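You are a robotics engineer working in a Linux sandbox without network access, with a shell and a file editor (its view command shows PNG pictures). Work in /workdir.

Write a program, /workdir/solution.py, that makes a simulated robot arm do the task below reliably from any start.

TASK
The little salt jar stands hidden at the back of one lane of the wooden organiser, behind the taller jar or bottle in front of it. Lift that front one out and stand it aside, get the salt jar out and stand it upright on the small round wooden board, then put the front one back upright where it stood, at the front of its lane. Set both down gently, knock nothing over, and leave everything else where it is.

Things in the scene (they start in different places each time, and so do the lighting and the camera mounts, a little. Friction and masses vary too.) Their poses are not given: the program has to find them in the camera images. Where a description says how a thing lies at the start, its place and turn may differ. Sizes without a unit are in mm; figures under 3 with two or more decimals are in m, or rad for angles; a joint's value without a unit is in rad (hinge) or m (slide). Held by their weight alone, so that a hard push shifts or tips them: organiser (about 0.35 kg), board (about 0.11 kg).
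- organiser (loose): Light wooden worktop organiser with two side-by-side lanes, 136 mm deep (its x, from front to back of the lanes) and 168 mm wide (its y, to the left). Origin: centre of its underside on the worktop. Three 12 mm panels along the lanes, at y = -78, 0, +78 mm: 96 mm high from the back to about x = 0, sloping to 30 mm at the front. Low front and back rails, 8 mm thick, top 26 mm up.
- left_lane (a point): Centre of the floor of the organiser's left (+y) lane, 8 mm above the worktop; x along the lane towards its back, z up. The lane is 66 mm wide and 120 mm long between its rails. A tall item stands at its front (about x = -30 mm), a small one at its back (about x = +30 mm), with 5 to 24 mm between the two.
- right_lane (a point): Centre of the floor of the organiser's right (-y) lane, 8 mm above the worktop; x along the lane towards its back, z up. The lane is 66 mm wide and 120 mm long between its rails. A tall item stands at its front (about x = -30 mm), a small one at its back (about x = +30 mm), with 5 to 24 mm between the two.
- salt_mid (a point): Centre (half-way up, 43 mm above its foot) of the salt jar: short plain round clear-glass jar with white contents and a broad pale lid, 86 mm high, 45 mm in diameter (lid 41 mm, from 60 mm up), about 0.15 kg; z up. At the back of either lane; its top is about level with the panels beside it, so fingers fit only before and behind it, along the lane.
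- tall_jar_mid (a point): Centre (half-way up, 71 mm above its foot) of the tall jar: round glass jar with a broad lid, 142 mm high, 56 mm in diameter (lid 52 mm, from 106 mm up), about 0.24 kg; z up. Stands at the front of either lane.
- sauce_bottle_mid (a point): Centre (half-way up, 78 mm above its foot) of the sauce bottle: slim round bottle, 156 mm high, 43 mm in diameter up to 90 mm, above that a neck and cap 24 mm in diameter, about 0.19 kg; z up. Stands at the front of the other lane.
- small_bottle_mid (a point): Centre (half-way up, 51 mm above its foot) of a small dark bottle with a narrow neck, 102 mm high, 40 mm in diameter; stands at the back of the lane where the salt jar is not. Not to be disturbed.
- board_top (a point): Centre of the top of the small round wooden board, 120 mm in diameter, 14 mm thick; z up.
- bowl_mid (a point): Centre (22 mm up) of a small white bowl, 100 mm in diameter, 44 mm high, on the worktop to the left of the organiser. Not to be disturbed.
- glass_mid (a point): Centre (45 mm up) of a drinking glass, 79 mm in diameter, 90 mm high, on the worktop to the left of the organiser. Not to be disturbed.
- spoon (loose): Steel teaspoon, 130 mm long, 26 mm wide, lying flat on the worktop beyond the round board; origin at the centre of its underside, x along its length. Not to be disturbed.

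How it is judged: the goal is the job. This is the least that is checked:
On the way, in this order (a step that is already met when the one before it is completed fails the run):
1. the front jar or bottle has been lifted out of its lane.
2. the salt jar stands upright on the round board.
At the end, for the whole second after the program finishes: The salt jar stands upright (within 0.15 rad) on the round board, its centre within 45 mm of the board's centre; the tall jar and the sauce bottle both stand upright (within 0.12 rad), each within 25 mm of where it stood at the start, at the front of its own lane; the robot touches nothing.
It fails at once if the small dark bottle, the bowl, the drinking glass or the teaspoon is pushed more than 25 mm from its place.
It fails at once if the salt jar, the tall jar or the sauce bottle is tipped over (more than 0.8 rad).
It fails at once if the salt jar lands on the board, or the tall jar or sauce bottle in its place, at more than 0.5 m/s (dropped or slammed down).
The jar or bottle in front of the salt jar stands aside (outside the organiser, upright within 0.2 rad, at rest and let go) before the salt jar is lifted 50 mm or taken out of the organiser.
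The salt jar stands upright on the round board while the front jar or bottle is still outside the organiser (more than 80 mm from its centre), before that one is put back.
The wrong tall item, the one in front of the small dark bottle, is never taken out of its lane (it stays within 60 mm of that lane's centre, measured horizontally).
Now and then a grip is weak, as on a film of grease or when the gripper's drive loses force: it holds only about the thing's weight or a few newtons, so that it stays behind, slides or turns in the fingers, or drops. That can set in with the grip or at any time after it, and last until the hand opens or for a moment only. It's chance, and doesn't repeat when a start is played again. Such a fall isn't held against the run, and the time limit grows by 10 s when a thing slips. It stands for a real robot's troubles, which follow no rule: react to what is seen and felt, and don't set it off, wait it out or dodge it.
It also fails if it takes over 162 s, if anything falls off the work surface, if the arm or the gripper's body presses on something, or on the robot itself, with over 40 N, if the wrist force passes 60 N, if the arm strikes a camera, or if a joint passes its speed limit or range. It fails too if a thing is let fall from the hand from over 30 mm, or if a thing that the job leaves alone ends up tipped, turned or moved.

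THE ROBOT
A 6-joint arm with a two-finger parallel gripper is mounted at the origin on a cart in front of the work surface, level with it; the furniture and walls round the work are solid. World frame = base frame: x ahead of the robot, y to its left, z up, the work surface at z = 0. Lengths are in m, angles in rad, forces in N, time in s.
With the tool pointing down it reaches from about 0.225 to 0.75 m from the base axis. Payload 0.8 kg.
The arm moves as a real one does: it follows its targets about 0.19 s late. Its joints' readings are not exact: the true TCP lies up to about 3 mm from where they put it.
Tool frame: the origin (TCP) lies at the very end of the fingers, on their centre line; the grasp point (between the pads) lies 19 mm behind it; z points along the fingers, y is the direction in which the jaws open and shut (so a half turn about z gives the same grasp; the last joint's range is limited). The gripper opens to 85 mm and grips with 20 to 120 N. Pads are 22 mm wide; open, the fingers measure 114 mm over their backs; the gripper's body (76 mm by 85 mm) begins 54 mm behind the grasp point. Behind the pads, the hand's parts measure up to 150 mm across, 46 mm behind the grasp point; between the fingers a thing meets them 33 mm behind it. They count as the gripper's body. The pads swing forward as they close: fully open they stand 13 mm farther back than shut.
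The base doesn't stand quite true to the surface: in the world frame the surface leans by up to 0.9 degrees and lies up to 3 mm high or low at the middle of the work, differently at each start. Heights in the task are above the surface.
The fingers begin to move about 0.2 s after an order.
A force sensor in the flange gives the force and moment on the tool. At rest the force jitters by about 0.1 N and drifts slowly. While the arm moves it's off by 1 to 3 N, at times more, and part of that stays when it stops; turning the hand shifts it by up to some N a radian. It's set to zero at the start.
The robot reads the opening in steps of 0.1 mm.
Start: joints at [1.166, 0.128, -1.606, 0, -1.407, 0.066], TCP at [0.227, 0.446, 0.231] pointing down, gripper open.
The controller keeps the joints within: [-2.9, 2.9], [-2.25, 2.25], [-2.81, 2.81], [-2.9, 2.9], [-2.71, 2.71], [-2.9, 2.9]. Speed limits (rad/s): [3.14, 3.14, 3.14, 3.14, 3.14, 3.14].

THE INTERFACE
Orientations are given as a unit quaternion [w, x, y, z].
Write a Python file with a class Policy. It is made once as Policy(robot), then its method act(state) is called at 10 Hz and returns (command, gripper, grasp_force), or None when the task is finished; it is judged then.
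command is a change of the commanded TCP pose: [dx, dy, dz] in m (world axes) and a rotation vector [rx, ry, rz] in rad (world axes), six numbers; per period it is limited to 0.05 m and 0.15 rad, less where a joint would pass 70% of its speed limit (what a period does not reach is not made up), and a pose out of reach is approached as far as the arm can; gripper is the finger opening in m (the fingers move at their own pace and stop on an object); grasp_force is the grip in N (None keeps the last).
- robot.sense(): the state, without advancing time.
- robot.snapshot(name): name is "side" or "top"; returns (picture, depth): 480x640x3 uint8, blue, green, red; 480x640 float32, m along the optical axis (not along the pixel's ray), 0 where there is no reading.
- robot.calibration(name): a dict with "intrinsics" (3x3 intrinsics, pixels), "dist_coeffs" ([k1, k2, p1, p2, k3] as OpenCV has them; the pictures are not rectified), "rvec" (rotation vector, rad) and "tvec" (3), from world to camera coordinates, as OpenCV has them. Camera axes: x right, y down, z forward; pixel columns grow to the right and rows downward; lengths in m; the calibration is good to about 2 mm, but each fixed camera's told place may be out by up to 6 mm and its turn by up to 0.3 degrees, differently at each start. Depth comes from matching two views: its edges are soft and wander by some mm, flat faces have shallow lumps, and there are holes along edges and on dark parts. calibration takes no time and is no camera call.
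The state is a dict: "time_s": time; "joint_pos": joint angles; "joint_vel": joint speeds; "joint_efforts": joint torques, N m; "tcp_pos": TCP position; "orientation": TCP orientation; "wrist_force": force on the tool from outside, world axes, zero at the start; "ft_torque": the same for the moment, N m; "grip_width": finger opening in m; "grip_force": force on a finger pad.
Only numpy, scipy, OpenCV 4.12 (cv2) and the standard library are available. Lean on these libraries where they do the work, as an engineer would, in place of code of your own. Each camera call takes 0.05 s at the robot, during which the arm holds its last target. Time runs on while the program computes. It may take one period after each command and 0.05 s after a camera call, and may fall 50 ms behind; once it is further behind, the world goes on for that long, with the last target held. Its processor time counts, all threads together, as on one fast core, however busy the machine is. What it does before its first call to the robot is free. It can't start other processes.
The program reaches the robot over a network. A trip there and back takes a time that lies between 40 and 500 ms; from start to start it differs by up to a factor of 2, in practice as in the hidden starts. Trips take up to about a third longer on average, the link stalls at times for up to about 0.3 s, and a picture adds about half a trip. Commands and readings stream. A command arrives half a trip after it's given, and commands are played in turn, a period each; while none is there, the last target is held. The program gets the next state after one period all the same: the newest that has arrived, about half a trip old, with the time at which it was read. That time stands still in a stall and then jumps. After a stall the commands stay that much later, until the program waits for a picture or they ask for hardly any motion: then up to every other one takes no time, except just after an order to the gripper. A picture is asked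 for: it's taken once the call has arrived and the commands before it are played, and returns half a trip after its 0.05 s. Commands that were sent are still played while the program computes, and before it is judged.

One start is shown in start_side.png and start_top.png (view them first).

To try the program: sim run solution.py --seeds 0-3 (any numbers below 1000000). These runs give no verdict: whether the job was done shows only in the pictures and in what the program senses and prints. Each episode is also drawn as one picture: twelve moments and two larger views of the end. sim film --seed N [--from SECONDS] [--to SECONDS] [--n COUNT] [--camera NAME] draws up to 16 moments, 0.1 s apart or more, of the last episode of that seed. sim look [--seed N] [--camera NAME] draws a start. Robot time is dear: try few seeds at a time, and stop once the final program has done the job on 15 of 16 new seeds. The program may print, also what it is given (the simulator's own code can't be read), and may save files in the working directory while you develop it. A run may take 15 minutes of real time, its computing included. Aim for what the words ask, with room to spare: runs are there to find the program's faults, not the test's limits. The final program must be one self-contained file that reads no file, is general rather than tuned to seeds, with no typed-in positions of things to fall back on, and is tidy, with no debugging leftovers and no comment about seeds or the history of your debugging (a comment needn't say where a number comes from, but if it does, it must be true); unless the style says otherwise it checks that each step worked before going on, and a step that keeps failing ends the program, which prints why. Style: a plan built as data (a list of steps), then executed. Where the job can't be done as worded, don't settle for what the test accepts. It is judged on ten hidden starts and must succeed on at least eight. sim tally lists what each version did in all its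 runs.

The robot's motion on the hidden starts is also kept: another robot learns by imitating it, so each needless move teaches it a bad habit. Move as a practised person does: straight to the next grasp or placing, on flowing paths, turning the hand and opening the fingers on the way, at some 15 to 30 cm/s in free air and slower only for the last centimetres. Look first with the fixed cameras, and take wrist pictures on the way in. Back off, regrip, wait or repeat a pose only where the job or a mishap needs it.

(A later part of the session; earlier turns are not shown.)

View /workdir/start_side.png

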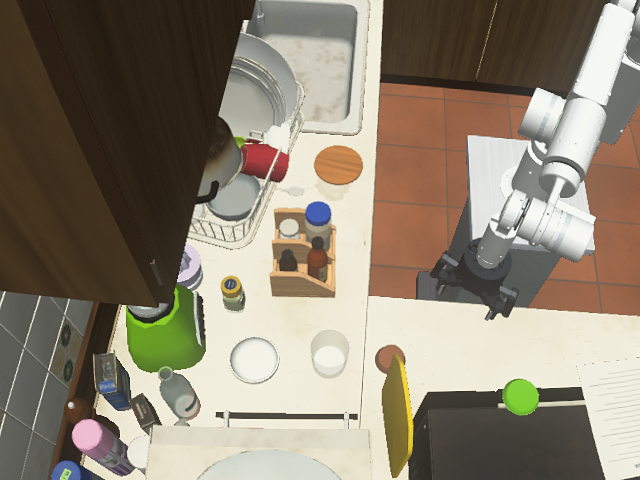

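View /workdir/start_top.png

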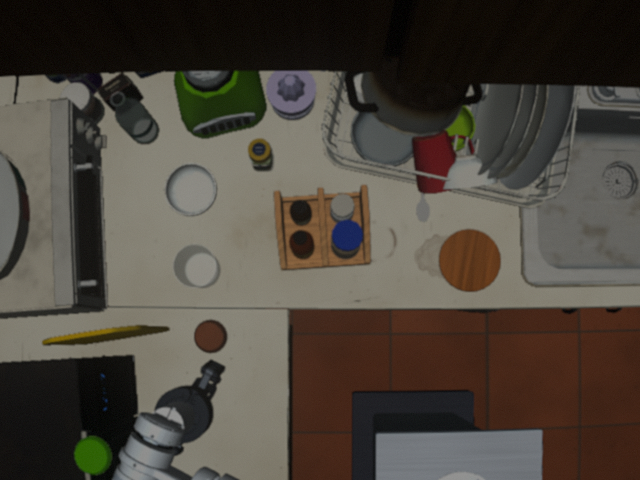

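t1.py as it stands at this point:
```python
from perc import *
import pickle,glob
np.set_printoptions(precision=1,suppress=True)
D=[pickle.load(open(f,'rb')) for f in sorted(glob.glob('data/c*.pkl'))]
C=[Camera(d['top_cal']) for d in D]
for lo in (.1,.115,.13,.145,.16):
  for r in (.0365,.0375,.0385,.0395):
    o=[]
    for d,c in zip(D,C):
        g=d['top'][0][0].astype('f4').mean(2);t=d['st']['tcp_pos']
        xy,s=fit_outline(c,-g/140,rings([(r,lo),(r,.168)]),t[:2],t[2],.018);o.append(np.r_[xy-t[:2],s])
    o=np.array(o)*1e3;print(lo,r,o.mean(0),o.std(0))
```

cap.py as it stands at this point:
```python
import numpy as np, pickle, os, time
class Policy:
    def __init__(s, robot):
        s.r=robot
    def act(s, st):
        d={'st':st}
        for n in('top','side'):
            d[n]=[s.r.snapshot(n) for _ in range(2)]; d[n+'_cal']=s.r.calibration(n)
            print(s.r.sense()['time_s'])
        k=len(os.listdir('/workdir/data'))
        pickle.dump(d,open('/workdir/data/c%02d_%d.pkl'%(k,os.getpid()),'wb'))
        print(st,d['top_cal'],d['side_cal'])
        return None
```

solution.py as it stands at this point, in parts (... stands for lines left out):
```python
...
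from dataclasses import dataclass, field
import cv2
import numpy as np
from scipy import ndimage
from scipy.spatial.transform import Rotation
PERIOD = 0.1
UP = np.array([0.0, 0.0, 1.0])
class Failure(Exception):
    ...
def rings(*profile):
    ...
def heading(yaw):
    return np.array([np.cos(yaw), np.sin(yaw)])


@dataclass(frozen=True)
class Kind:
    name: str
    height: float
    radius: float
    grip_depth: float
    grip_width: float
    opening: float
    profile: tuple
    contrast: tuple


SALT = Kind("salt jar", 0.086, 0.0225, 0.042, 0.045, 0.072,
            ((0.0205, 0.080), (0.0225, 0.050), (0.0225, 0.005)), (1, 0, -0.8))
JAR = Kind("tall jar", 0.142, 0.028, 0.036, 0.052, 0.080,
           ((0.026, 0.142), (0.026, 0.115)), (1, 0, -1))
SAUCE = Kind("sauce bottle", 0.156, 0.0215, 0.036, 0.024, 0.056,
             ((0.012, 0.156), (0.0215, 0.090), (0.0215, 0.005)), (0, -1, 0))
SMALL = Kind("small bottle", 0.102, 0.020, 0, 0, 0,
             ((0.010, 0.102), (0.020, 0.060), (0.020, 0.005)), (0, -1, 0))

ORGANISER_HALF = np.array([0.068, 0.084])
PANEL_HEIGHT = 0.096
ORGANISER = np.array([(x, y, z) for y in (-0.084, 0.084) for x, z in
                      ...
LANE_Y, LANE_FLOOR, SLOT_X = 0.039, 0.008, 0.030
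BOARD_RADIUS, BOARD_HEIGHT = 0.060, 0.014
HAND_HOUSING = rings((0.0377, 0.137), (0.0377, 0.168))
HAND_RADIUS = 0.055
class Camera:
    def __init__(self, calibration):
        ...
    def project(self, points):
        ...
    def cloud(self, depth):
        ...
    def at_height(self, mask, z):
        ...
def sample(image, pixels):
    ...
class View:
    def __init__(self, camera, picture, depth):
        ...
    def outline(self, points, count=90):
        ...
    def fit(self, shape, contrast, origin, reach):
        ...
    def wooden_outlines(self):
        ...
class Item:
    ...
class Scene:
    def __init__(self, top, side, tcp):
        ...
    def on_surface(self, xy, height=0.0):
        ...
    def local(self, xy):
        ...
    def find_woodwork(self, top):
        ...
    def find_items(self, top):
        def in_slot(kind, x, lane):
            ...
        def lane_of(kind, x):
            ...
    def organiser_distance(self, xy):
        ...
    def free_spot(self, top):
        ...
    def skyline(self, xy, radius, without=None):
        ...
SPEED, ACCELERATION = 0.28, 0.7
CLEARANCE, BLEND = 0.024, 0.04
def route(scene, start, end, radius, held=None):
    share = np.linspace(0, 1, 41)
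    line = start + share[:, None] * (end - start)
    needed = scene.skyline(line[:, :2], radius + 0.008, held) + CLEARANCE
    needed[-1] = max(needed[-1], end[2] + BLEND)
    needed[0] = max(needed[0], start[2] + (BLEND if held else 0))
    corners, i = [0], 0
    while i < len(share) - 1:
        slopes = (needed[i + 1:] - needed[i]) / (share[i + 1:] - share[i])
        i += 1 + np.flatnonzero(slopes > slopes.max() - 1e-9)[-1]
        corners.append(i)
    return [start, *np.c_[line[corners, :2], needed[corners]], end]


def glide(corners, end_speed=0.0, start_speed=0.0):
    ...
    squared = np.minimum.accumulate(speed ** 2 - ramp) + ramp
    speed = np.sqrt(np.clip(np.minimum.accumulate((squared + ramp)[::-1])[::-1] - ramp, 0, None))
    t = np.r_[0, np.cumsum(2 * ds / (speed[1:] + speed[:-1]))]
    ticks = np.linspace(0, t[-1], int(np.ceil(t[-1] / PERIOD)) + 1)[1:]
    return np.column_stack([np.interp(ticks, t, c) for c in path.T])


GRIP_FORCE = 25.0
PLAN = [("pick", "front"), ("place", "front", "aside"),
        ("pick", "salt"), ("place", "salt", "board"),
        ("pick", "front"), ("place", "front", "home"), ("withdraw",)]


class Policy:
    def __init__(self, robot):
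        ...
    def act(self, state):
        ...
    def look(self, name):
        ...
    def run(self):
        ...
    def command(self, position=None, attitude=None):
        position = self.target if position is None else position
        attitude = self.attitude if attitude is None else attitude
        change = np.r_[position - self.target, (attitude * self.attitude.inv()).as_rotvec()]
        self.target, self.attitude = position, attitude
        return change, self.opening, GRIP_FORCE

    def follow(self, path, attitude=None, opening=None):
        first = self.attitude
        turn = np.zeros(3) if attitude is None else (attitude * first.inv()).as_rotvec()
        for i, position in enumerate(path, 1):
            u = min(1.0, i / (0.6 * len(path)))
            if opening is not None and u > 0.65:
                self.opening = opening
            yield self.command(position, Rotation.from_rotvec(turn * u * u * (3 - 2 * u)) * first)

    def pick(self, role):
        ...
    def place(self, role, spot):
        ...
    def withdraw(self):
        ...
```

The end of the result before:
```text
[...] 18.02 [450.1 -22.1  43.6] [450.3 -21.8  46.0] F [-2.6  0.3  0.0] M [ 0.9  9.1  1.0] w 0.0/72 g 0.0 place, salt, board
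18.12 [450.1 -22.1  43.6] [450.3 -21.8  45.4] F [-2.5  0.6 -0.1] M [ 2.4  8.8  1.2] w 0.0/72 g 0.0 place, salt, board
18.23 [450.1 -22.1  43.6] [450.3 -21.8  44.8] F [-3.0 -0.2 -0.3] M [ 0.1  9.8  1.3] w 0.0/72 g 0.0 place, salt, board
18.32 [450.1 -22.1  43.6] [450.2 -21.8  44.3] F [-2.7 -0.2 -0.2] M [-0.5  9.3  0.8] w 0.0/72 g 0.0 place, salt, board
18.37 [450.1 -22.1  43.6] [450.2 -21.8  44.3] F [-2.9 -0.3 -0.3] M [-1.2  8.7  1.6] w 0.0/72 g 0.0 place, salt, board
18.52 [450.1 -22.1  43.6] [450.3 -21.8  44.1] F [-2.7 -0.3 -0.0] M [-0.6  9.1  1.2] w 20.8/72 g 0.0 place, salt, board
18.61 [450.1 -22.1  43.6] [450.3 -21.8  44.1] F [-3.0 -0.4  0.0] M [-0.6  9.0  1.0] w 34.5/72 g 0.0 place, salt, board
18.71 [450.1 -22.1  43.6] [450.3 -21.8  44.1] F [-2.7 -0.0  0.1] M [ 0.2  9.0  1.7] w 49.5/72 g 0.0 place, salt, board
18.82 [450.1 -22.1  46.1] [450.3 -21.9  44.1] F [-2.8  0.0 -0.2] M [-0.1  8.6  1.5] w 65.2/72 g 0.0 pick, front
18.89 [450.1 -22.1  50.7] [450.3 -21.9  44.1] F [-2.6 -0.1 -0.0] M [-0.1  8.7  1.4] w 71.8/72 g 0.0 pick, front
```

```bash
cd /workdir; cat > exp1.py <<'E'

GRIP_FORCE=20.0
PLAN=[("pick","front"),("press","front","aside"),("peek","front"),("turn",),("pick","front"),("place","front","aside"),("peek","front"),("unturn",),("pick","salt"),("press","salt","board"),("peek","salt")]
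class Policy(Policy):
    def turn(s):
        s.dy=np.pi/2; yield s.command()
    def unturn(s):
        s.dy=0; yield s.command()
    dy=0
    def pick(self, role):
        item = self.scene.items[role]; kind = item.kind
        grasp = item.foot + (kind.height - kind.grip_depth) * UP
        jaw = np.r_[heading(self.scene.yaw+self.dy), 0]; self.jaw=jaw
        attitude = Rotation.from_matrix(np.column_stack([np.cross(jaw, -UP), jaw, -UP]))
        if (attitude*self.attitude.inv()).magnitude()>1:
            yield from self.follow([self.target]*32, attitude)
        yield from self.follow(glide(route(self.scene, self.target, grasp, HAND_RADIUS)), attitude, kind.opening)
        self.opening = 0.0
        for _ in range(40):
            yield self.command()
            if self.state["grip_force"] > 0.6 * GRIP_FORCE: break
    def press(self, role, spot):
        item = self.scene.items[role]; goal = self.scene.spots[spot]; hang = self.target - item.foot
        yield from self.follow(glide(route(self.scene, item.foot, goal + 0.002 * UP, item.kind.radius, item), 0.008) + hang)
        for i in range(45):
            if self.state["wrist_force"][2] > 42 or self.target[2]<goal[2]+hang[2]-.009: break
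            yield self.command(self.target - 0.0004 * UP)
            if i%3==0: print(((self.state["tcp_pos"] - goal - hang)*1e3).round(1),self.state["wrist_force"].round(1),self.state['grip_width'],self.state['grip_force'])
        for i in range(6):
            yield self.command()
        print(((self.state["tcp_pos"] - goal - hang)*1e3).round(1),self.state["wrist_force"].round(1))
        yield self.command(self.state['tcp_pos'])
        for i in range(8): yield self.command()
        self.opening = item.kind.opening
        for _ in range(10): yield self.command()
        item.foot = goal.copy()
    def peek(s,role):
        it=s.scene.items[role];t=s.state['tcp_pos'].copy()
        top=np.r_[s.target[:2],.22]
        yield from s.follow(glide([s.target,top,top*[.66,.66,1]]))
        for _ in range(5): yield s.command()
        p,sc=s.look('top').fit(rings(*it.kind.profile),it.kind.contrast,it.foot,.012)
        print('BIAS',it.kind.name,s.jaw.round(2),((p-t)@s.jaw*1e3).round(1),((p-t)*1e3).round(1),sc)
E
cat solution.py exp1.py devtail.py > dev.py; sim run dev.py --seeds 2-5 | grep -vE "^ *(tall|salt|sauce|small) (jar|bottle) -?1"
```

```text
seed 2: ran (49.93 s, 0.12 s of it while the program computed)
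  peaks (forces smoothed over 0.04 s; joint_speed as a share of its limit): {'wrist_N': 55.43, 'joint_speed': 0.37}
  printed:
    hand [0.0057 0.0018 0.    ] 0.26480082
    room 0.036740879114244146
    [ 0.2  0.9 29.8] [ 0.1  0.6 -2.5] 0.022949999999999998 21.106823086738586
    [ 0.2  0.1 11.6] [-0.1  0.5 -2. ] 0.022949999999999998 21.106729209423065
    [0.1 0.1 2.9] [ 0.   0.9 -2.4] 0.022949999999999998 21.106536984443665
    [ 0.1 -0.   1. ] [ 0.2  1.  -1.4] 0.022949999999999998 21.106936633586884
    [0.5 0.1 0.6] [-1.1  0.2  6.1] 0.022949999999999998 21.946415305137634
    [0.8 0.2 0.5] [-2.7 -0.5 10.8] 0.022949999999999998 22.543443739414215
    [1.2 0.3 0.5] [-3.4 -0.4 15.3] 0.022949999999999998 23.119617104530334
    [1.8 0.4 0.5] [-5.1 -1.  21.5] 0.022949999999999998 23.967240750789642
    [2.2 0.4 0.4] [-6.5 -1.1 27. ] 0.022949999999999998 24.760122299194336
    [2.7 0.6 0.4] [-7.7 -1.1 31.7] 0.022949999999999998 25.55031269788742
    [3.5 0.7 0.3] [-9.7 -1.6 40.7]
    BIAS sauce bottle [1.   0.01 0.  ] 0.4 [   0.4   -0.7 -119.8] 0.56961465
    aside 24.175 [ 0.44963962 -0.02000159  0.35353666]
    BIAS sauce bottle [-0.01  1.    0.  ] -1.3 [   2.5   -1.3 -117.2] 0.5749977
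    [ 3.9  7.8 38.2] [ 0.1 -0.3 -1.3] 0.043949999999999996 20.864083170890808
    [ 0.6  0.9 13.3] [ 0.5  0.3 -1. ] 0.043949999999999996 20.864195823669434
    [0.2 0.1 3.4] [ 0.1  1.4 -1.1] 0.043949999999999996 20.863933861255646
    [ 0.4 -0.   1.8] [-0.5  1.4  4.6] 0.043949999999999996 21.305277049541473
    [ 0.9 -0.1  1.7] [-2.3  1.2 12.2] 0.043949999999999996 21.932919323444366
    [ 1.6 -0.2  1.6] [-3.2  0.5 18.2] 0.043949999999999996 22.42750883102417
    [ 2.4 -0.3  1.6] [-4.5  1.6 24.5] 0.043949999999999996 22.94276922941208
    [ 3.4 -0.5  1.5] [-5.1  0.9 31.8] 0.043949999999999996 23.512777984142303
    [ 4.1 -0.7  1.5] [-6.1  1.4 36.7] 0.043949999999999996 23.95414799451828
    [ 5.1 -0.8  1.3] [-7.1  1.9 41.4] 0.043949999999999996 24.535061717033386
    [ 6.8 -1.1  1.1] [-8.6  1.4 51.9]
    BIAS salt jar [1.   0.01 0.  ] 0.8 [  0.8  -2.2 -44.7] 0.325511
    LOG logs/r003_1334.pkl
seed 3: ran (48.16 s, 0.12 s of it while the program computed)
  peaks (forces smoothed over 0.04 s; joint_speed as a share of its limit): {'wrist_N': 46.14, 'joint_speed': 0.36}
  printed:
    hand [ 0.0015 -0.003   0.    ] 0.27591687
    room 0.03718946329094245
    [ 0.3  0.8 25.3] [-1.8  0.6 -3.3] 0.022949999999999998 20.510213971138
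    [0.2 0.2 8.1] [-1.2  0.2 -3.2] 0.022949999999999998 20.510310530662537
    [0.1 0.  2.6] [-0.4 -0.2 -3.2] 0.022949999999999998 20.510220229625702
    [ 0.1 -0.   0.9] [-1.  -0.1 -3.2] 0.022949999999999998 20.510376691818237
    [ 0.1 -0.  -0.2] [-1.5 -0.3 -0.6] 0.022949999999999998 20.755140781402588
    [ 0.4  0.1 -0.2] [-4.1 -0.6  8.5] 0.022949999999999998 21.53502881526947
    [ 0.7  0.2 -0.3] [-6.2 -1.4 15.5] 0.022949999999999998 22.325730621814728
    [ 0.9  0.3 -0.3] [-7.6 -1.4 20.1] 0.022949999999999998 22.946138978004456
    [ 1.2  0.5 -0.3] [-9.9 -1.6 27.9] 0.022949999999999998 24.076624810695648
    [ 1.9  0.6 -0.4] [-10.7  -2.   33.3] 0.022949999999999998 25.783030092716217
    [ 3.2  1.  -0.6] [-12.2  -2.6  43.7]
    BIAS sauce bottle [0.99 0.12 0.  ] -2.9 [  -2.8   -1.2 -119.1] 0.59266067
    aside 23.2833 [0.5321379  0.04626835 0.19172993]
    BIAS sauce bottle [-0.12  0.99  0.  ] -1.6 [   0.2   -1.6 -115.6] 0.59454006
    [ 1.4  3.6 24.8] [-0.8 -0.2 -2.2] 0.0438 20.898457467556
    [0.4 0.7 8.8] [-0.3 -0.2 -2.4] 0.0438 20.899030566215515
    [0.1 0.1 2.3] [-0.3 -0.1 -2. ] 0.0438 20.898765921592712
    [ 0.1 -0.   0.6] [-0.7  0.  -2.3] 0.0438 20.89909851551056
    [ 0.  -0.  -0.7] [-1.3  0.3 -2.4] 0.0438 20.898971557617188
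    [ 0.3 -0.  -1.3] [-2.5 -0.4  4.1] 0.0438 21.42942577600479
    [ 0.7 -0.1 -1.4] [-4.3 -0.2 13. ] 0.0438 22.104181051254272
    [ 1.4 -0.2 -1.4] [-6.   0.6 20.3] 0.0438 22.677444219589233
    [ 2.1 -0.3 -1.5] [-6.7  1.2 26.4] 0.0438 23.165657222270966
    [ 2.8 -0.5 -1.5] [-8.4  1.6 33.2] 0.0438 23.68458867073059
    [ 4.2 -0.8 -1.6] [-11.2   1.6  44.3]
    BIAS salt jar [0.99 0.12 0.  ] 0.5 [  0.8  -1.9 -41.9] 0.300029
    LOG logs/r004_1335.pkl
seed 4: ran (48.52 s, 0.12 s of it while the program computed)
  peaks (forces smoothed over 0.04 s; joint_speed as a share of its limit): {'wrist_N': 55.84, 'joint_speed': 0.37}
  printed:
    hand [-0.0006  0.0045  0.    ] 0.2946352
    room 0.035245553203367586
    [ 0.3  0.7 27.3] [ 2.3 -1.3 -3.7] 0.051899999999999995 21.473717987537384
    [0.2 0.1 8.5] [ 2.4 -1.  -2.6] 0.051899999999999995 21.47307962179184
    [0.1 0.1 2.4] [ 2.2 -0.7 -2.8] 0.051899999999999995 21.472319662570953
    [ 0.1 -0.   0.8] [ 2.2 -0.8 -3.2] 0.051899999999999995 21.472041606903076
    [0.4 0.1 0.6] [ 0.3 -1.1  7.2] 0.051899999999999995 22.762533724308014
    [0.6 0.2 0.5] [-0.7 -1.2 13.8] 0.051899999999999995 23.68042141199112
    [0.8 0.2 0.5] [-1.7 -1.6 18.4] 0.051899999999999995 24.373961985111237
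    [1.2 0.4 0.4] [-3.1 -2.8 26.9] 0.051899999999999995 25.638275742530823
    [2.  0.6 0.3] [-4.2 -3.2 33.8] 0.051899999999999995 27.543063461780548
    [2.6 0.8 0.2] [-5.2 -3.4 37.7] 0.051899999999999995 29.425050616264343
    [ 3.5  1.  -0. ] [-7.7 -4.5 48.7]
    BIAS tall jar [ 1.   -0.07  0.  ] -1.1 [  -1.1    0.  -105.4] 0.46073762
    aside 23.575 [0.44976368 0.0132806  0.46810523]
    BIAS tall jar [0.07 1.   0.  ] -0.7 [   2.4   -0.8 -102.4] 0.4592674
    [ 2.5  6.2 34.5] [ 2.9 -0.6 -2.7] 0.04409999999999999 20.70073664188385
    [ 0.7  1.5 17.4] [ 0.8 -0.5 -0.9] 0.04409999999999999 20.700447857379913
    [0.2 0.2 3. ] [ 2.3 -0.9 -1.6] 0.04409999999999999 20.70027619600296
    [ 0.1 -0.   0.9] [ 2.1 -1.  -1.5] 0.04409999999999999 20.70015639066696
    [ 0.4 -0.1  0.6] [-0.1 -1.5  8.4] 0.04409999999999999 21.49991512298584
    [ 0.7 -0.1  0.6] [-1.2 -1.2 15.4] 0.04409999999999999 22.12345004081726
    [ 1.6 -0.1  0.5] [-3.5 -0.9 23.1] 0.04409999999999999 22.90508598089218
    [ 2.2 -0.2  0.5] [-4.3  0.  28.8] 0.04409999999999999 23.401061296463013
    [ 3.1 -0.3  0.4] [-6.   0.5 36.6] 0.04409999999999999 24.14960950613022
    [ 3.8 -0.4  0.3] [-6.9  0.8 43. ] 0.04409999999999999 24.804039895534515
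    [ 5.5 -0.6  0.2] [-9.2  0.7 54. ]
    BIAS salt jar [ 1.   -0.07  0.  ] -2.6 [ -2.7  -1.3 -43.6] 0.34413838
    LOG logs/r002_1336.pkl
seed 5: stopped at 20.79 s: the force at the wrist passed 60 N (20.79 s, 0.12 s of it while the program computed)
  peaks (forces smoothed over 0.04 s; joint_speed as a share of its limit): {'wrist_N': 60.46, 'joint_speed': 0.37}
  printed:
    hand [0.0024 0.0012 0.    ] 0.25760984
    room 0.0385
    [ 0.7  2.  31.3] [-2.1 -2.4 -1.2] 0.022949999999999998 20.747371315956116
    [0.2 0.3 8.3] [-1.4 -1.8 -1.1] 0.022949999999999998 20.747414231300354
    [0.1 0.1 2.7] [-1.5 -2.1 -1.7] 0.022949999999999998 20.747689604759216
    [0.1 0.  0.7] [-1.7 -1.5 -1.6] 0.022949999999999998 20.747914016246796
    [0.4 0.  0.3] [-3.3 -2.1  7. ] 0.022949999999999998 21.494233310222626
    [0.6 0.  0.3] [-4.8 -2.  12.5] 0.022949999999999998 22.079671025276184
    [0.8 0.  0.3] [-6.6 -2.3 18.3] 0.022949999999999998 22.76429146528244
    [1.2 0.1 0.3] [-8.8 -2.1 26.4] 0.022949999999999998 23.896602988243103
    [1.5 0.1 0.3] [-10.8  -2.9  33.4] 0.022949999999999998 24.970216155052185
    [2.2 0.1 0.1] [-10.8  -2.8  38.1] 0.022949999999999998 26.918456554412842
    [ 3.6  0.3 -0.1] [-12.1  -3.3  47.8]
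    BIAS sauce bottle [0.99 0.15 0.  ] -4.9 [  -4.9    0.2 -119.5] 0.58354527
seed 2 drawn, picture: /workdir/pics/film_16_2.png
seed 3 drawn, picture: /workdir/pics/film_16_3.png
seed 4 drawn, picture: /workdir/pics/film_16_4.png
seed 5 drawn, picture: /workdir/pics/film_16_5.png
4 run
```

```bash
cd /workdir; sim film --seed 5 --from 19 --to 20.8 --n 6; sim tally
```

```text
picture: /workdir/pics/part_0_5.png
version 1, cap.py: 10 runs, on seeds 0-9; peak wrist force 0 N, highest fall 0 mm, largest shift of a thing to be left alone 0 mm
version 2, dev.py: 2 runs, on seeds 0-1; peak wrist force 38 N, highest fall 0 mm, largest shift of a thing to be left alone 4 mm
version 3, dev.py: 4 runs, on seeds 2-5; peak wrist force 60 N, highest fall 0 mm, largest shift of a thing to be left alone 191 mm
The program as it stands hasn't run.
```

View /workdir/pics/film_16_5.png

View /workdir/pics/film_16_4.png

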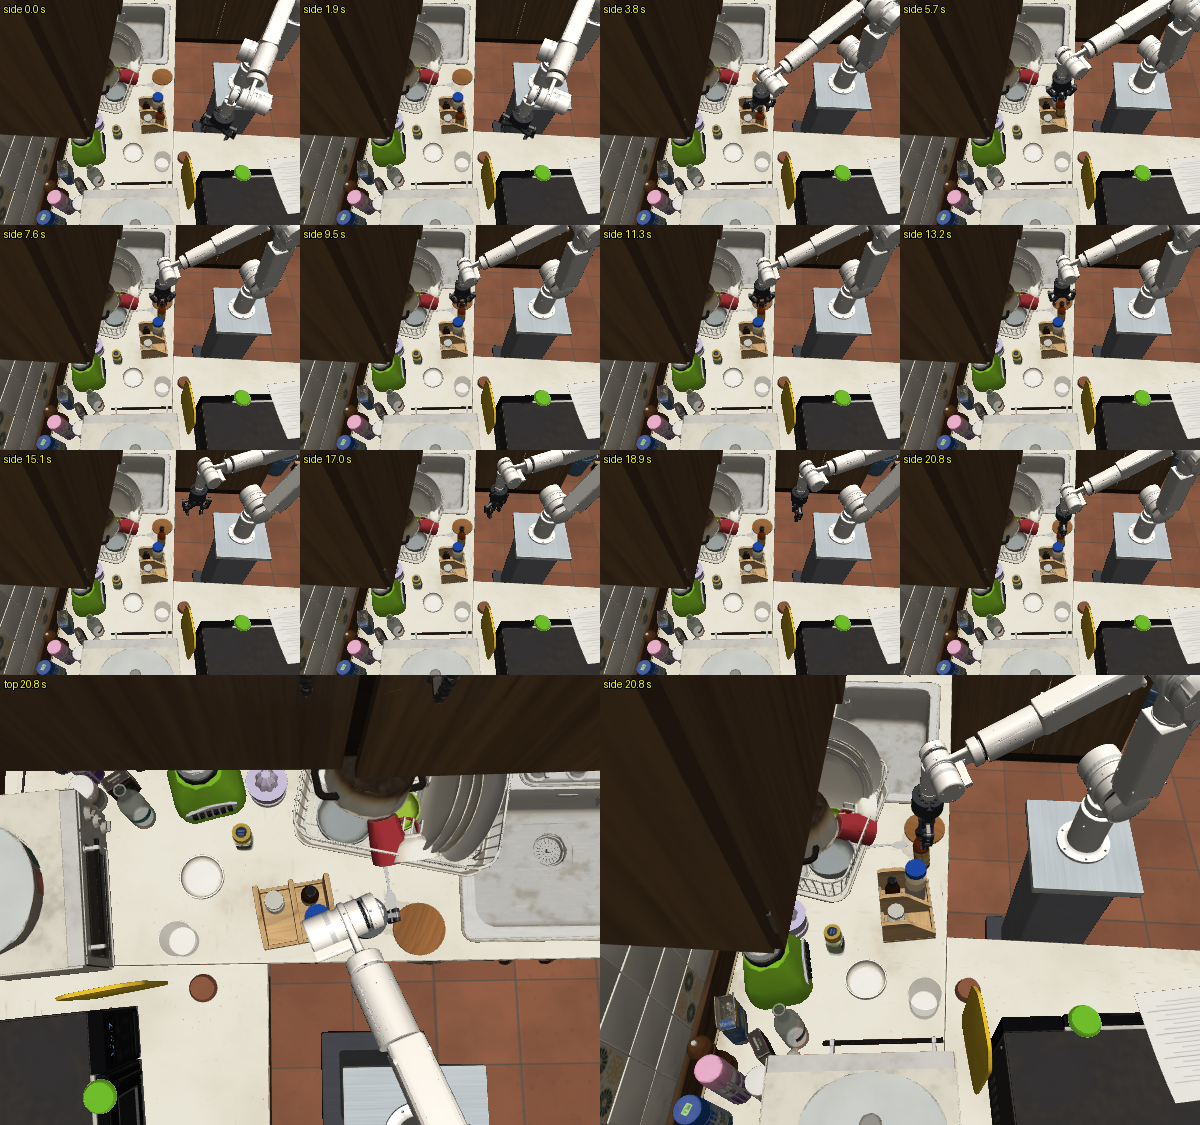

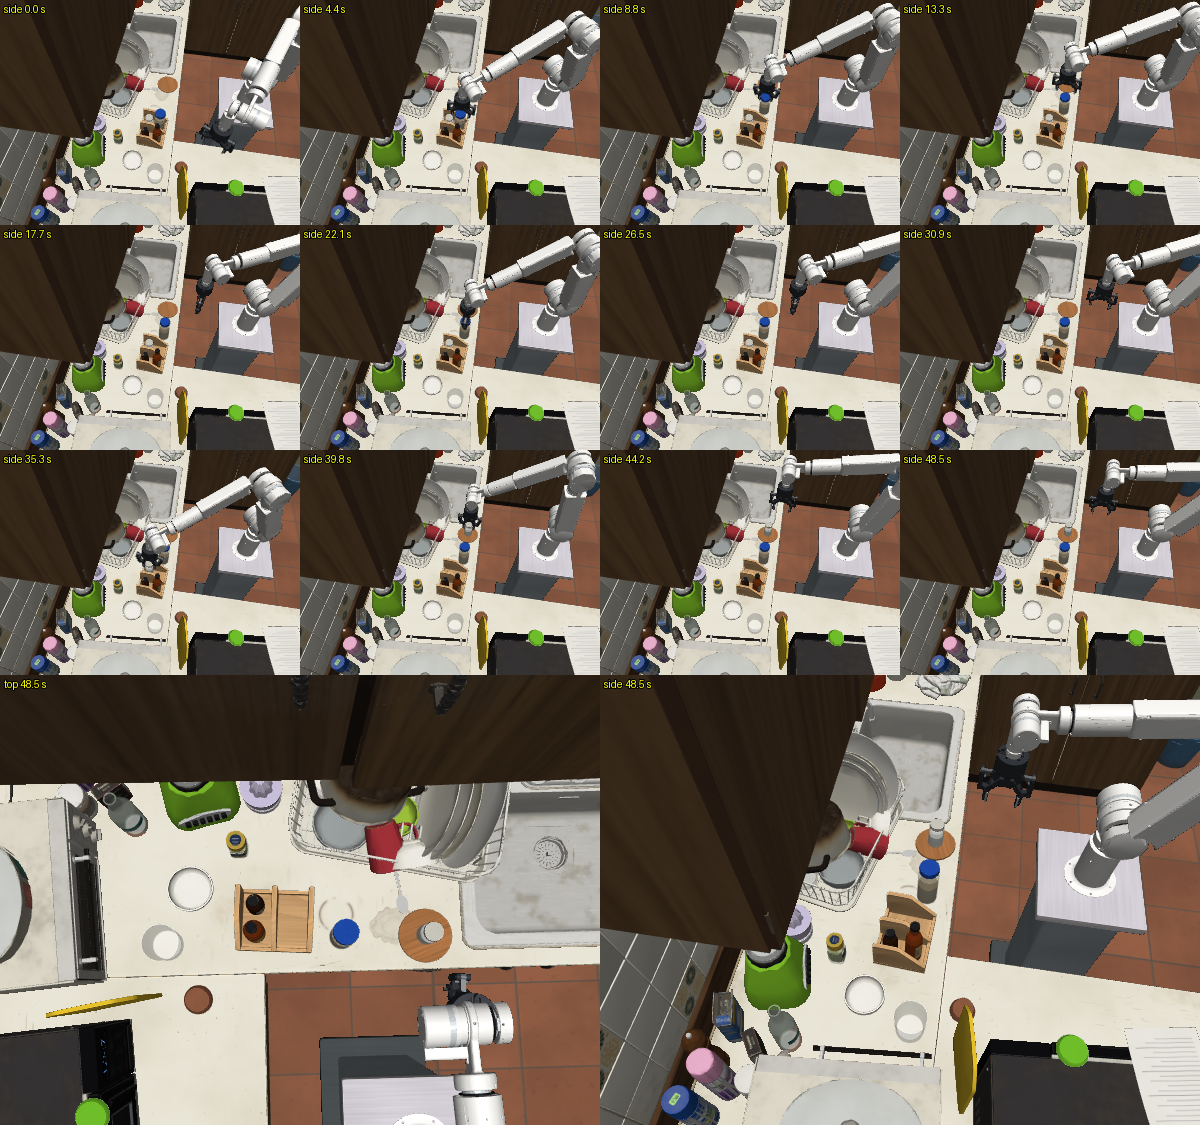

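```bash
cd /workdir; python3 - <<'E'
s=open('solution.py').read()
import re
s=re.sub(r'\n *print\((kind.name|"room").*','',s)
s=s.replace('''    needed[-1] = max''','''    if held:
        tips = held.kind.height - held.kind.grip_depth
        needed = np.maximum(needed, scene.skyline(line[:, :2], HAND_RADIUS, held) + CLEARANCE - tips)
    needed[-1] = max''')
s=s[:s.index('GRIP_FORCE = 25.0')]+'''GRIP_FORCE = 30.0
PLAN = [("move", "front", "aside"), ("move", "salt", "board"), ("move", "front", "home"), ("withdraw",)]


class Mishap(Exception):
    pass


'''+s[s.index('class Policy'):s.index('    def follow')]+'''    def follow(self, path, attitude=None, opening=None, watch=None):
        first = self.attitude
        turn = np.zeros(3) if attitude is None else (attitude * first.inv()).as_rotvec()
        for i, position in enumerate(path, 1):
            if watch and watch():
                return
            u = min(1.0, i / (0.6 * len(path)))
            if opening is not None and u > 0.65:
                self.opening = opening
            yield self.command(position, Rotation.from_rotvec(turn * u * u * (3 - 2 * u)) * first)

    def move(self, role, spot):
        item = self.scene.items[role]
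        for _ in range(4):
            try:
                yield from self.pick(item)
                yield from self.place(item, self.scene.spots[spot])
                return
            except Mishap as mishap:
                print("MISHAP", self.state["time_s"], mishap)
                self.opening = item.kind.opening
                yield from self.follow([self.target] * 3)
                yield from self.withdraw()
                top = self.look("top")
                self.look("side")
                foot, score = top.fit(rings(*item.kind.profile), item.kind.contrast, item.foot, 0.012)
                print(foot - item.foot, score)
                if score < 0.15:
                    raise Failure("lost")
                item.foot = foot
        raise Failure("keeps failing")

    def pick(self, item):
        kind = item.kind
        grasp = item.foot + (kind.height - kind.grip_depth) * UP
        jaw = np.r_[heading(self.scene.yaw), 0]
        attitude = Rotation.from_matrix(np.column_stack([np.cross(jaw, -UP), jaw, -UP]))
        yield from self.follow(glide(route(self.scene, self.target, grasp, HAND_RADIUS)), attitude, kind.opening)
        self.opening = 0.0
        for _ in range(25):
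            yield self.command()
            if self.state["grip_force"] > 0.7 * GRIP_FORCE:
                break
        else:
            raise Mishap("weak grip")
        if abs(self.state["grip_width"] - kind.grip_width) > 0.006:
            raise Mishap("wrong width")

    def place(self, item, goal):
        hang = self.target - item.foot
        log = []

        def check():
            log.append((self.state["grip_force"], self.state["grip_width"] * 1e3))
            if self.state["grip_width"] < item.kind.grip_width / 2:
                raise Mishap("dropped")
            return self.state["wrist_force"][2] > 3 and len(log) > 15

        path = glide(route(self.scene, item.foot, goal - 0.001 * UP, item.kind.radius, item)) + hang
        yield from self.follow(path, watch=check)
        print(item.kind.name, "grip range", np.min(log[10:], 0).round(2), np.max(log[10:], 0).round(2))
        for i in range(40):
            if check():
                break
            yield self.command(self.target - (0.0001 if i < 7 else 0.0005) * UP)
        print("   contact", self.state["time_s"], ((self.state["tcp_pos"] - goal - hang) * 1e3).round(1))
        self.opening = item.kind.opening
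        level = np.r_[self.target[:2], self.state["tcp_pos"][2] - 0.001]
        yield from self.follow([level] * 4)
        item.foot = goal.copy()

    def withdraw(self):
        over = np.r_[self.target[:2], max(self.target[2], 0.2)]
        away = over * np.r_[[0.38 / np.linalg.norm(over[:2])] * 2, 1]
        away[0] = min(away[0], 0.32)
        yield from self.follow(glide([self.target, over, away]))
        yield from self.follow([self.target] * 2)
'''
s=s.replace("0.156, 0.0215, 0.036, 0.024","0.156, 0.0215, 0.042, 0.024").replace("0.142, 0.028, 0.036","0.142, 0.028, 0.037")
open('solution.py','w').write(s)
E
cat solution.py devtail.py > dev.py; sim run dev.py --seeds 10-17 | grep -v drawn
```

```text
seed 10: ran (27.49 s, 0.16 s of it while the program computed)
  peaks (forces smoothed over 0.04 s; joint_speed as a share of its limit): {'wrist_N': 14.69, 'joint_speed': 0.3}
  printed:
    hand [0.0021 0.0018 0.    ] 0.2820897
    tall jar grip range [32.06 51.75] [32.11 51.75]
       contact 8.0167 [0.3 0.4 1.4]
    salt jar grip range [30.74 43.65] [30.74 43.65]
       contact 14.6 [0.5 0.5 1.4]
    tall jar grip range [31.73 51.75] [31.75 51.75]
       contact 22.1167 [0.6 0.5 0.5]
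    LOG logs/r006_1453.pkl
seed 11: ran (28.98 s, 0.16 s of it while the program computed)
  peaks (forces smoothed over 0.04 s; joint_speed as a share of its limit): {'wrist_N': 14.04, 'joint_speed': 0.25}
  printed:
    hand [-0.0054 -0.0003  0.    ] 0.285139
    tall jar grip range [31.86 51.6 ] [31.87 51.6 ]
       contact 8.275 [0.4 0.5 1. ]
    salt jar grip range [30.66 43.5 ] [30.67 43.5 ]
       contact 15.9167 [0.5 0.4 1.3]
    tall jar grip range [31.64 51.6 ] [31.65 51.6 ]
       contact 23.1083 [0.3 0.5 0.7]
    LOG logs/r008_1454.pkl
seed 12: ran (29.21 s, 0.15 s of it while the program computed)
  peaks (forces smoothed over 0.04 s; joint_speed as a share of its limit): {'wrist_N': 14.15, 'joint_speed': 0.38}
  printed:
    hand [0.0015 0.0045 0.    ] 0.26251665
    tall jar grip range [31.65 51.75] [31.68 51.75]
       contact 8.6417 [0.4 0.5 1.1]
    salt jar grip range [31.06 43.65] [31.08 43.65]
       contact 16.475 [0.5 0.4 1.4]
    tall jar grip range [31.76 51.75] [31.77 51.75]
       contact 23.4667 [0.3 0.5 0.6]
    LOG logs/r007_1455.pkl
seed 13: ran (5.03 s, 0.05 s of it while the program computed)
  peaks (forces smoothed over 0.04 s; joint_speed as a share of its limit): {'wrist_N': 0.02, 'joint_speed': 0.0}
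  printed:
    hand [0.0075 0.0036 0.    ] 0.26876947
    Stopped: cannot find the organiser
    LOG logs/r005_1456.pkl
seed 14: ran (28.48 s, 0.12 s of it while the program computed)
  peaks (forces smoothed over 0.04 s; joint_speed as a share of its limit): {'wrist_N': 14.11, 'joint_speed': 0.35}
  printed:
    hand [-0.0012  0.0066  0.    ] 0.26280814
    sauce bottle grip range [29.46 22.8 ] [29.48 22.8 ]
       contact 8.2667 [0.3 0.5 0.8]
    salt jar grip range [31.31 43.65] [31.33 43.65]
       contact 15.4417 [0.4 0.4 1.2]
    sauce bottle grip range [29.47 22.8 ] [29.49 22.8 ]
       contact 22.35 [0.7 0.6 0.7]
    LOG logs/r009_1485.pkl
seed 15: ran (30.24 s, 0.14 s of it while the program computed)
  peaks (forces smoothed over 0.04 s; joint_speed as a share of its limit): {'wrist_N': 17.17, 'joint_speed': 0.3}
  printed:
    hand [0.0027 0.0018 0.    ] 0.21448834
    sauce bottle grip range [29.46 22.8 ] [29.47 22.8 ]
       contact 8.725 [0.3 0.1 0.7]
    salt jar grip range [30.68 43.35] [30.71 43.35]
       contact 16.6167 [0.3 0.1 1.1]
    sauce bottle grip range [29.47 22.8 ] [29.47 22.8 ]
       contact 24.075 [ 0.3  0.2 -0. ]
    LOG logs/r010_1493.pkl
seed 16: ran (28.76 s, 0.16 s of it while the program computed)
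  peaks (forces smoothed over 0.04 s; joint_speed as a share of its limit): {'wrist_N': 14.39, 'joint_speed': 0.27}
  printed:
    hand [-0.0033 -0.003   0.    ] 0.2791085
    sauce bottle grip range [29.44 22.8 ] [29.45 22.8 ]
       contact 8.525 [0.6 0.5 0.3]
    salt jar grip range [31.33 43.8 ] [31.34 43.8 ]
       contact 15.9167 [0.5 0.3 0.2]
    sauce bottle grip range [29.47 22.8 ] [29.48 22.8 ]
       contact 22.7 [0.6 0.5 1. ]
    LOG logs/r012_1496.pkl
seed 17: ran (28.6 s, 0.15 s of it while the program computed)
  peaks (forces smoothed over 0.04 s; joint_speed as a share of its limit): {'wrist_N': 11.27, 'joint_speed': 0.25}
  printed:
    hand [-0.0036  0.0039  0.    ] 0.25467762
    sauce bottle grip range [29.38 22.8 ] [29.4 22.8]
       contact 8.3417 [0.3 0.4 0.5]
    salt jar grip range [30.93 43.65] [30.94 43.65]
       contact 15.9667 [0.3 0.4 0.6]
    sauce bottle grip range [29.41 22.8 ] [29.42 22.8 ]
       contact 23.05 [0.4 0.4 0.9]
    LOG logs/r011_1504.pkl
8 run
```

```bash
cd /workdir; cat > t4.py <<'E'
from solution import *
import pickle,sys
d=pickle.load(open(sys.argv[1],'rb'));v=View(Camera(d['top_cal']),*d['top'][0])
for h in v.wooden_outlines():
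    b=cv2.minAreaRect(h);print(b,cv2.contourArea(h)/np.prod(b[1]))
blue, green, red = cv2.split(cv2.GaussianBlur(v.colour, (0, 0), 1))
wood = (red - blue > 0.15) & (green > 0.22) & (green > 0.5 * red)
w2=wood& ~((v.heights < -0.03) | (v.heights > 0.17))
cv2.imwrite('pics/z.png',cv2.resize(np.hstack([d['top'][0][0],np.dstack([wood,w2,w2]).astype('u1')*255]),None,fx=1.5,fy=1.5))
E
python3 t4.py logs/r005_1456.pkl
```

View /workdir/pics/z.png

```text
((0.8038910031318665, 0.4700702130794525), (0.15671804547309875, 0.06019611656665802), 89.9327392578125) 0.9057948464944507
((0.44533032178878784, 0.2903570532798767), (0.200453519821167, 0.20677946507930756), 20.25364112854004) 0.7932247323866227
((0.46431639790534973, -0.05269693583250046), (0.1162506490945816, 0.11675561219453812), 43.05876922607422) 0.7964502651510237
```

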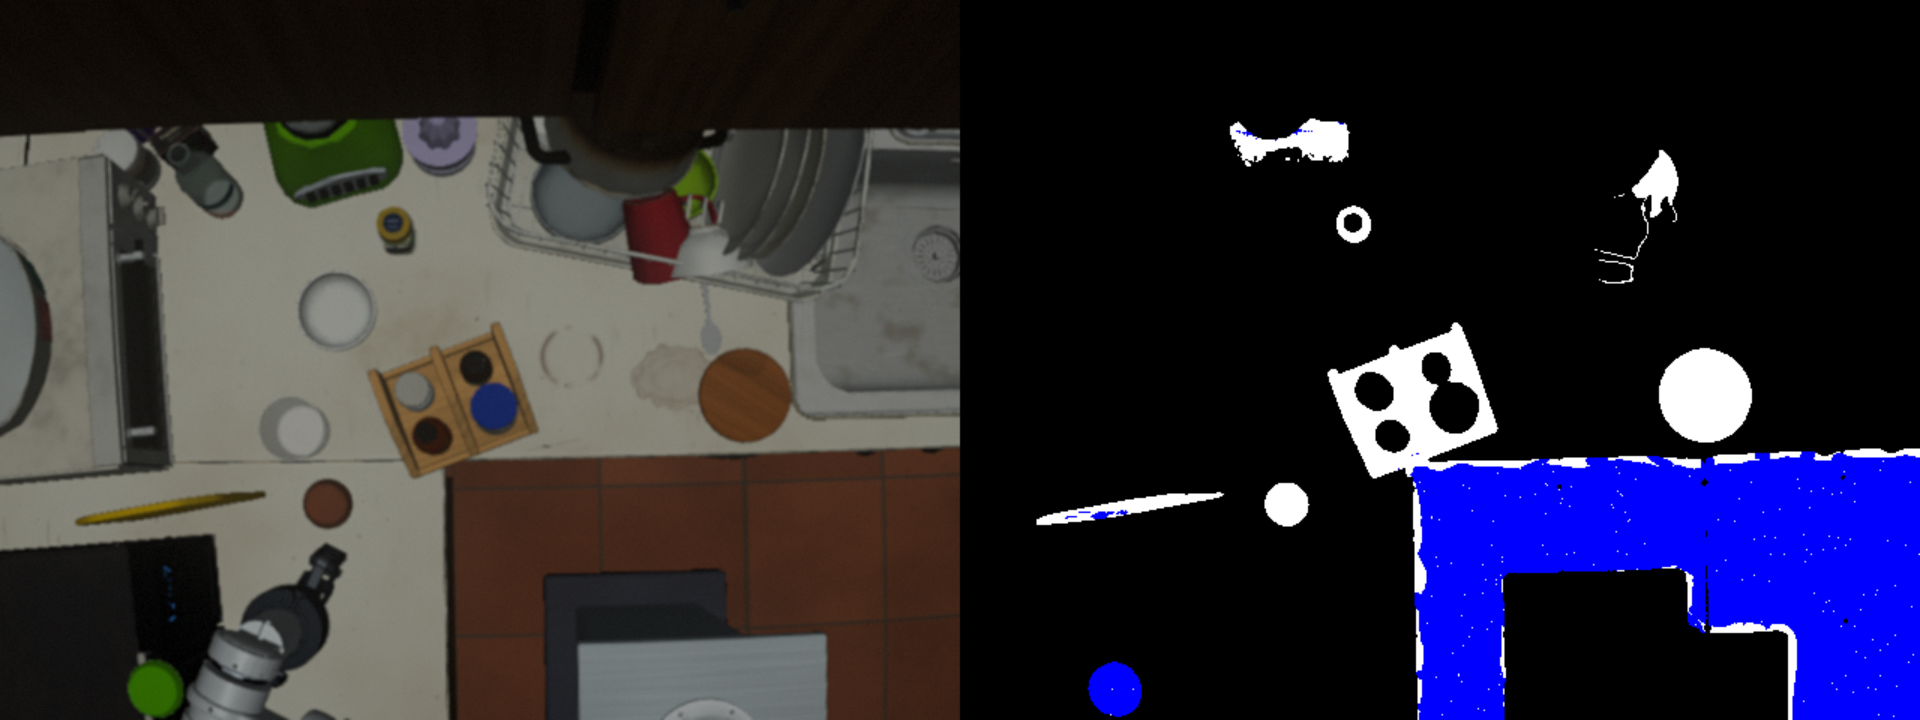

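```bash
cd /workdir; sed -i 's/for _ in range(2)/for _ in range(1)/; /print(/d' cap.py; sed -i "s/d\[n+'_cal'\]=s.r.calibration(n)$/d[n+'_cal']=s.r.calibration(n)/" cap.py; sim run cap.py --seeds 100-129 | grep -c "ran"; ls data | wc -l
cat > t5.py <<'E'
from solution import *
import pickle,glob
np.set_printoptions(precision=3,suppress=True)
for f in sorted(glob.glob('data/c*.pkl'))[:6]:
    d=pickle.load(open(f,'rb'))
    P=np.vstack([Camera(d[n+'_cal']).cloud(d[n][0][1]).reshape(-1,3) for n in('top','side')])
    c=P[(P[:,0]>.55)&(P[:,0]<.66)&(P[:,2]>.4)&(P[:,1]>0)&(P[:,1]<.45)]
    t=d['st']['tcp_pos'];a=t[:2]/np.linalg.norm(t[:2]);q=P-t;rad=q[:,:2]@a;tan=q[:,:2]@[-a[1],a[0]]
    w=(abs(rad)<.1)&(abs(tan)<.15)&(q[:,2]>.2)&(q[:,2]<.6)
    print('cab x',np.percentile(c[:,0],[.1,1,10,50]),'z',np.percentile(c[:,2],[.1,1,5]))
    if f.endswith(glob.glob('data/c00*')[0][-8:]):
      for z in np.arange(.2,.5,.03):
        k=w&(q[:,2]>z)&(q[:,2]<z+.03)
        if k.sum()>10: print(' ',round(z,2),np.percentile(rad[k],99),np.percentile(tan[k],[1,99]))
E
python3 t5.py
```

```text
30
40
cab x [0.584 0.604 0.615 0.62 ] z [0.515 0.598 0.635]
  0.2 0.045333719802777055 [-0.03   0.033]
  0.23 0.034263205245435184 [-0.026  0.037]
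  0.26 0.03408170816121651 [-0.02   0.096]
  0.29 0.027650306600954896 [-0.016  0.107]
  0.32 0.019787583185703193 [-0.015  0.1  ]
cab x [0.599 0.613 0.617 0.622] z [0.52  0.592 0.628]
cab x [0.581 0.608 0.612 0.618] z [0.544 0.596 0.629]
cab x [0.571 0.596 0.602 0.606] z [0.494 0.596 0.638]
cab x [0.601 0.612 0.615 0.619] z [0.539 0.594 0.632]
cab x [0.588 0.598 0.617 0.621] z [0.525 0.594 0.63 ]
```

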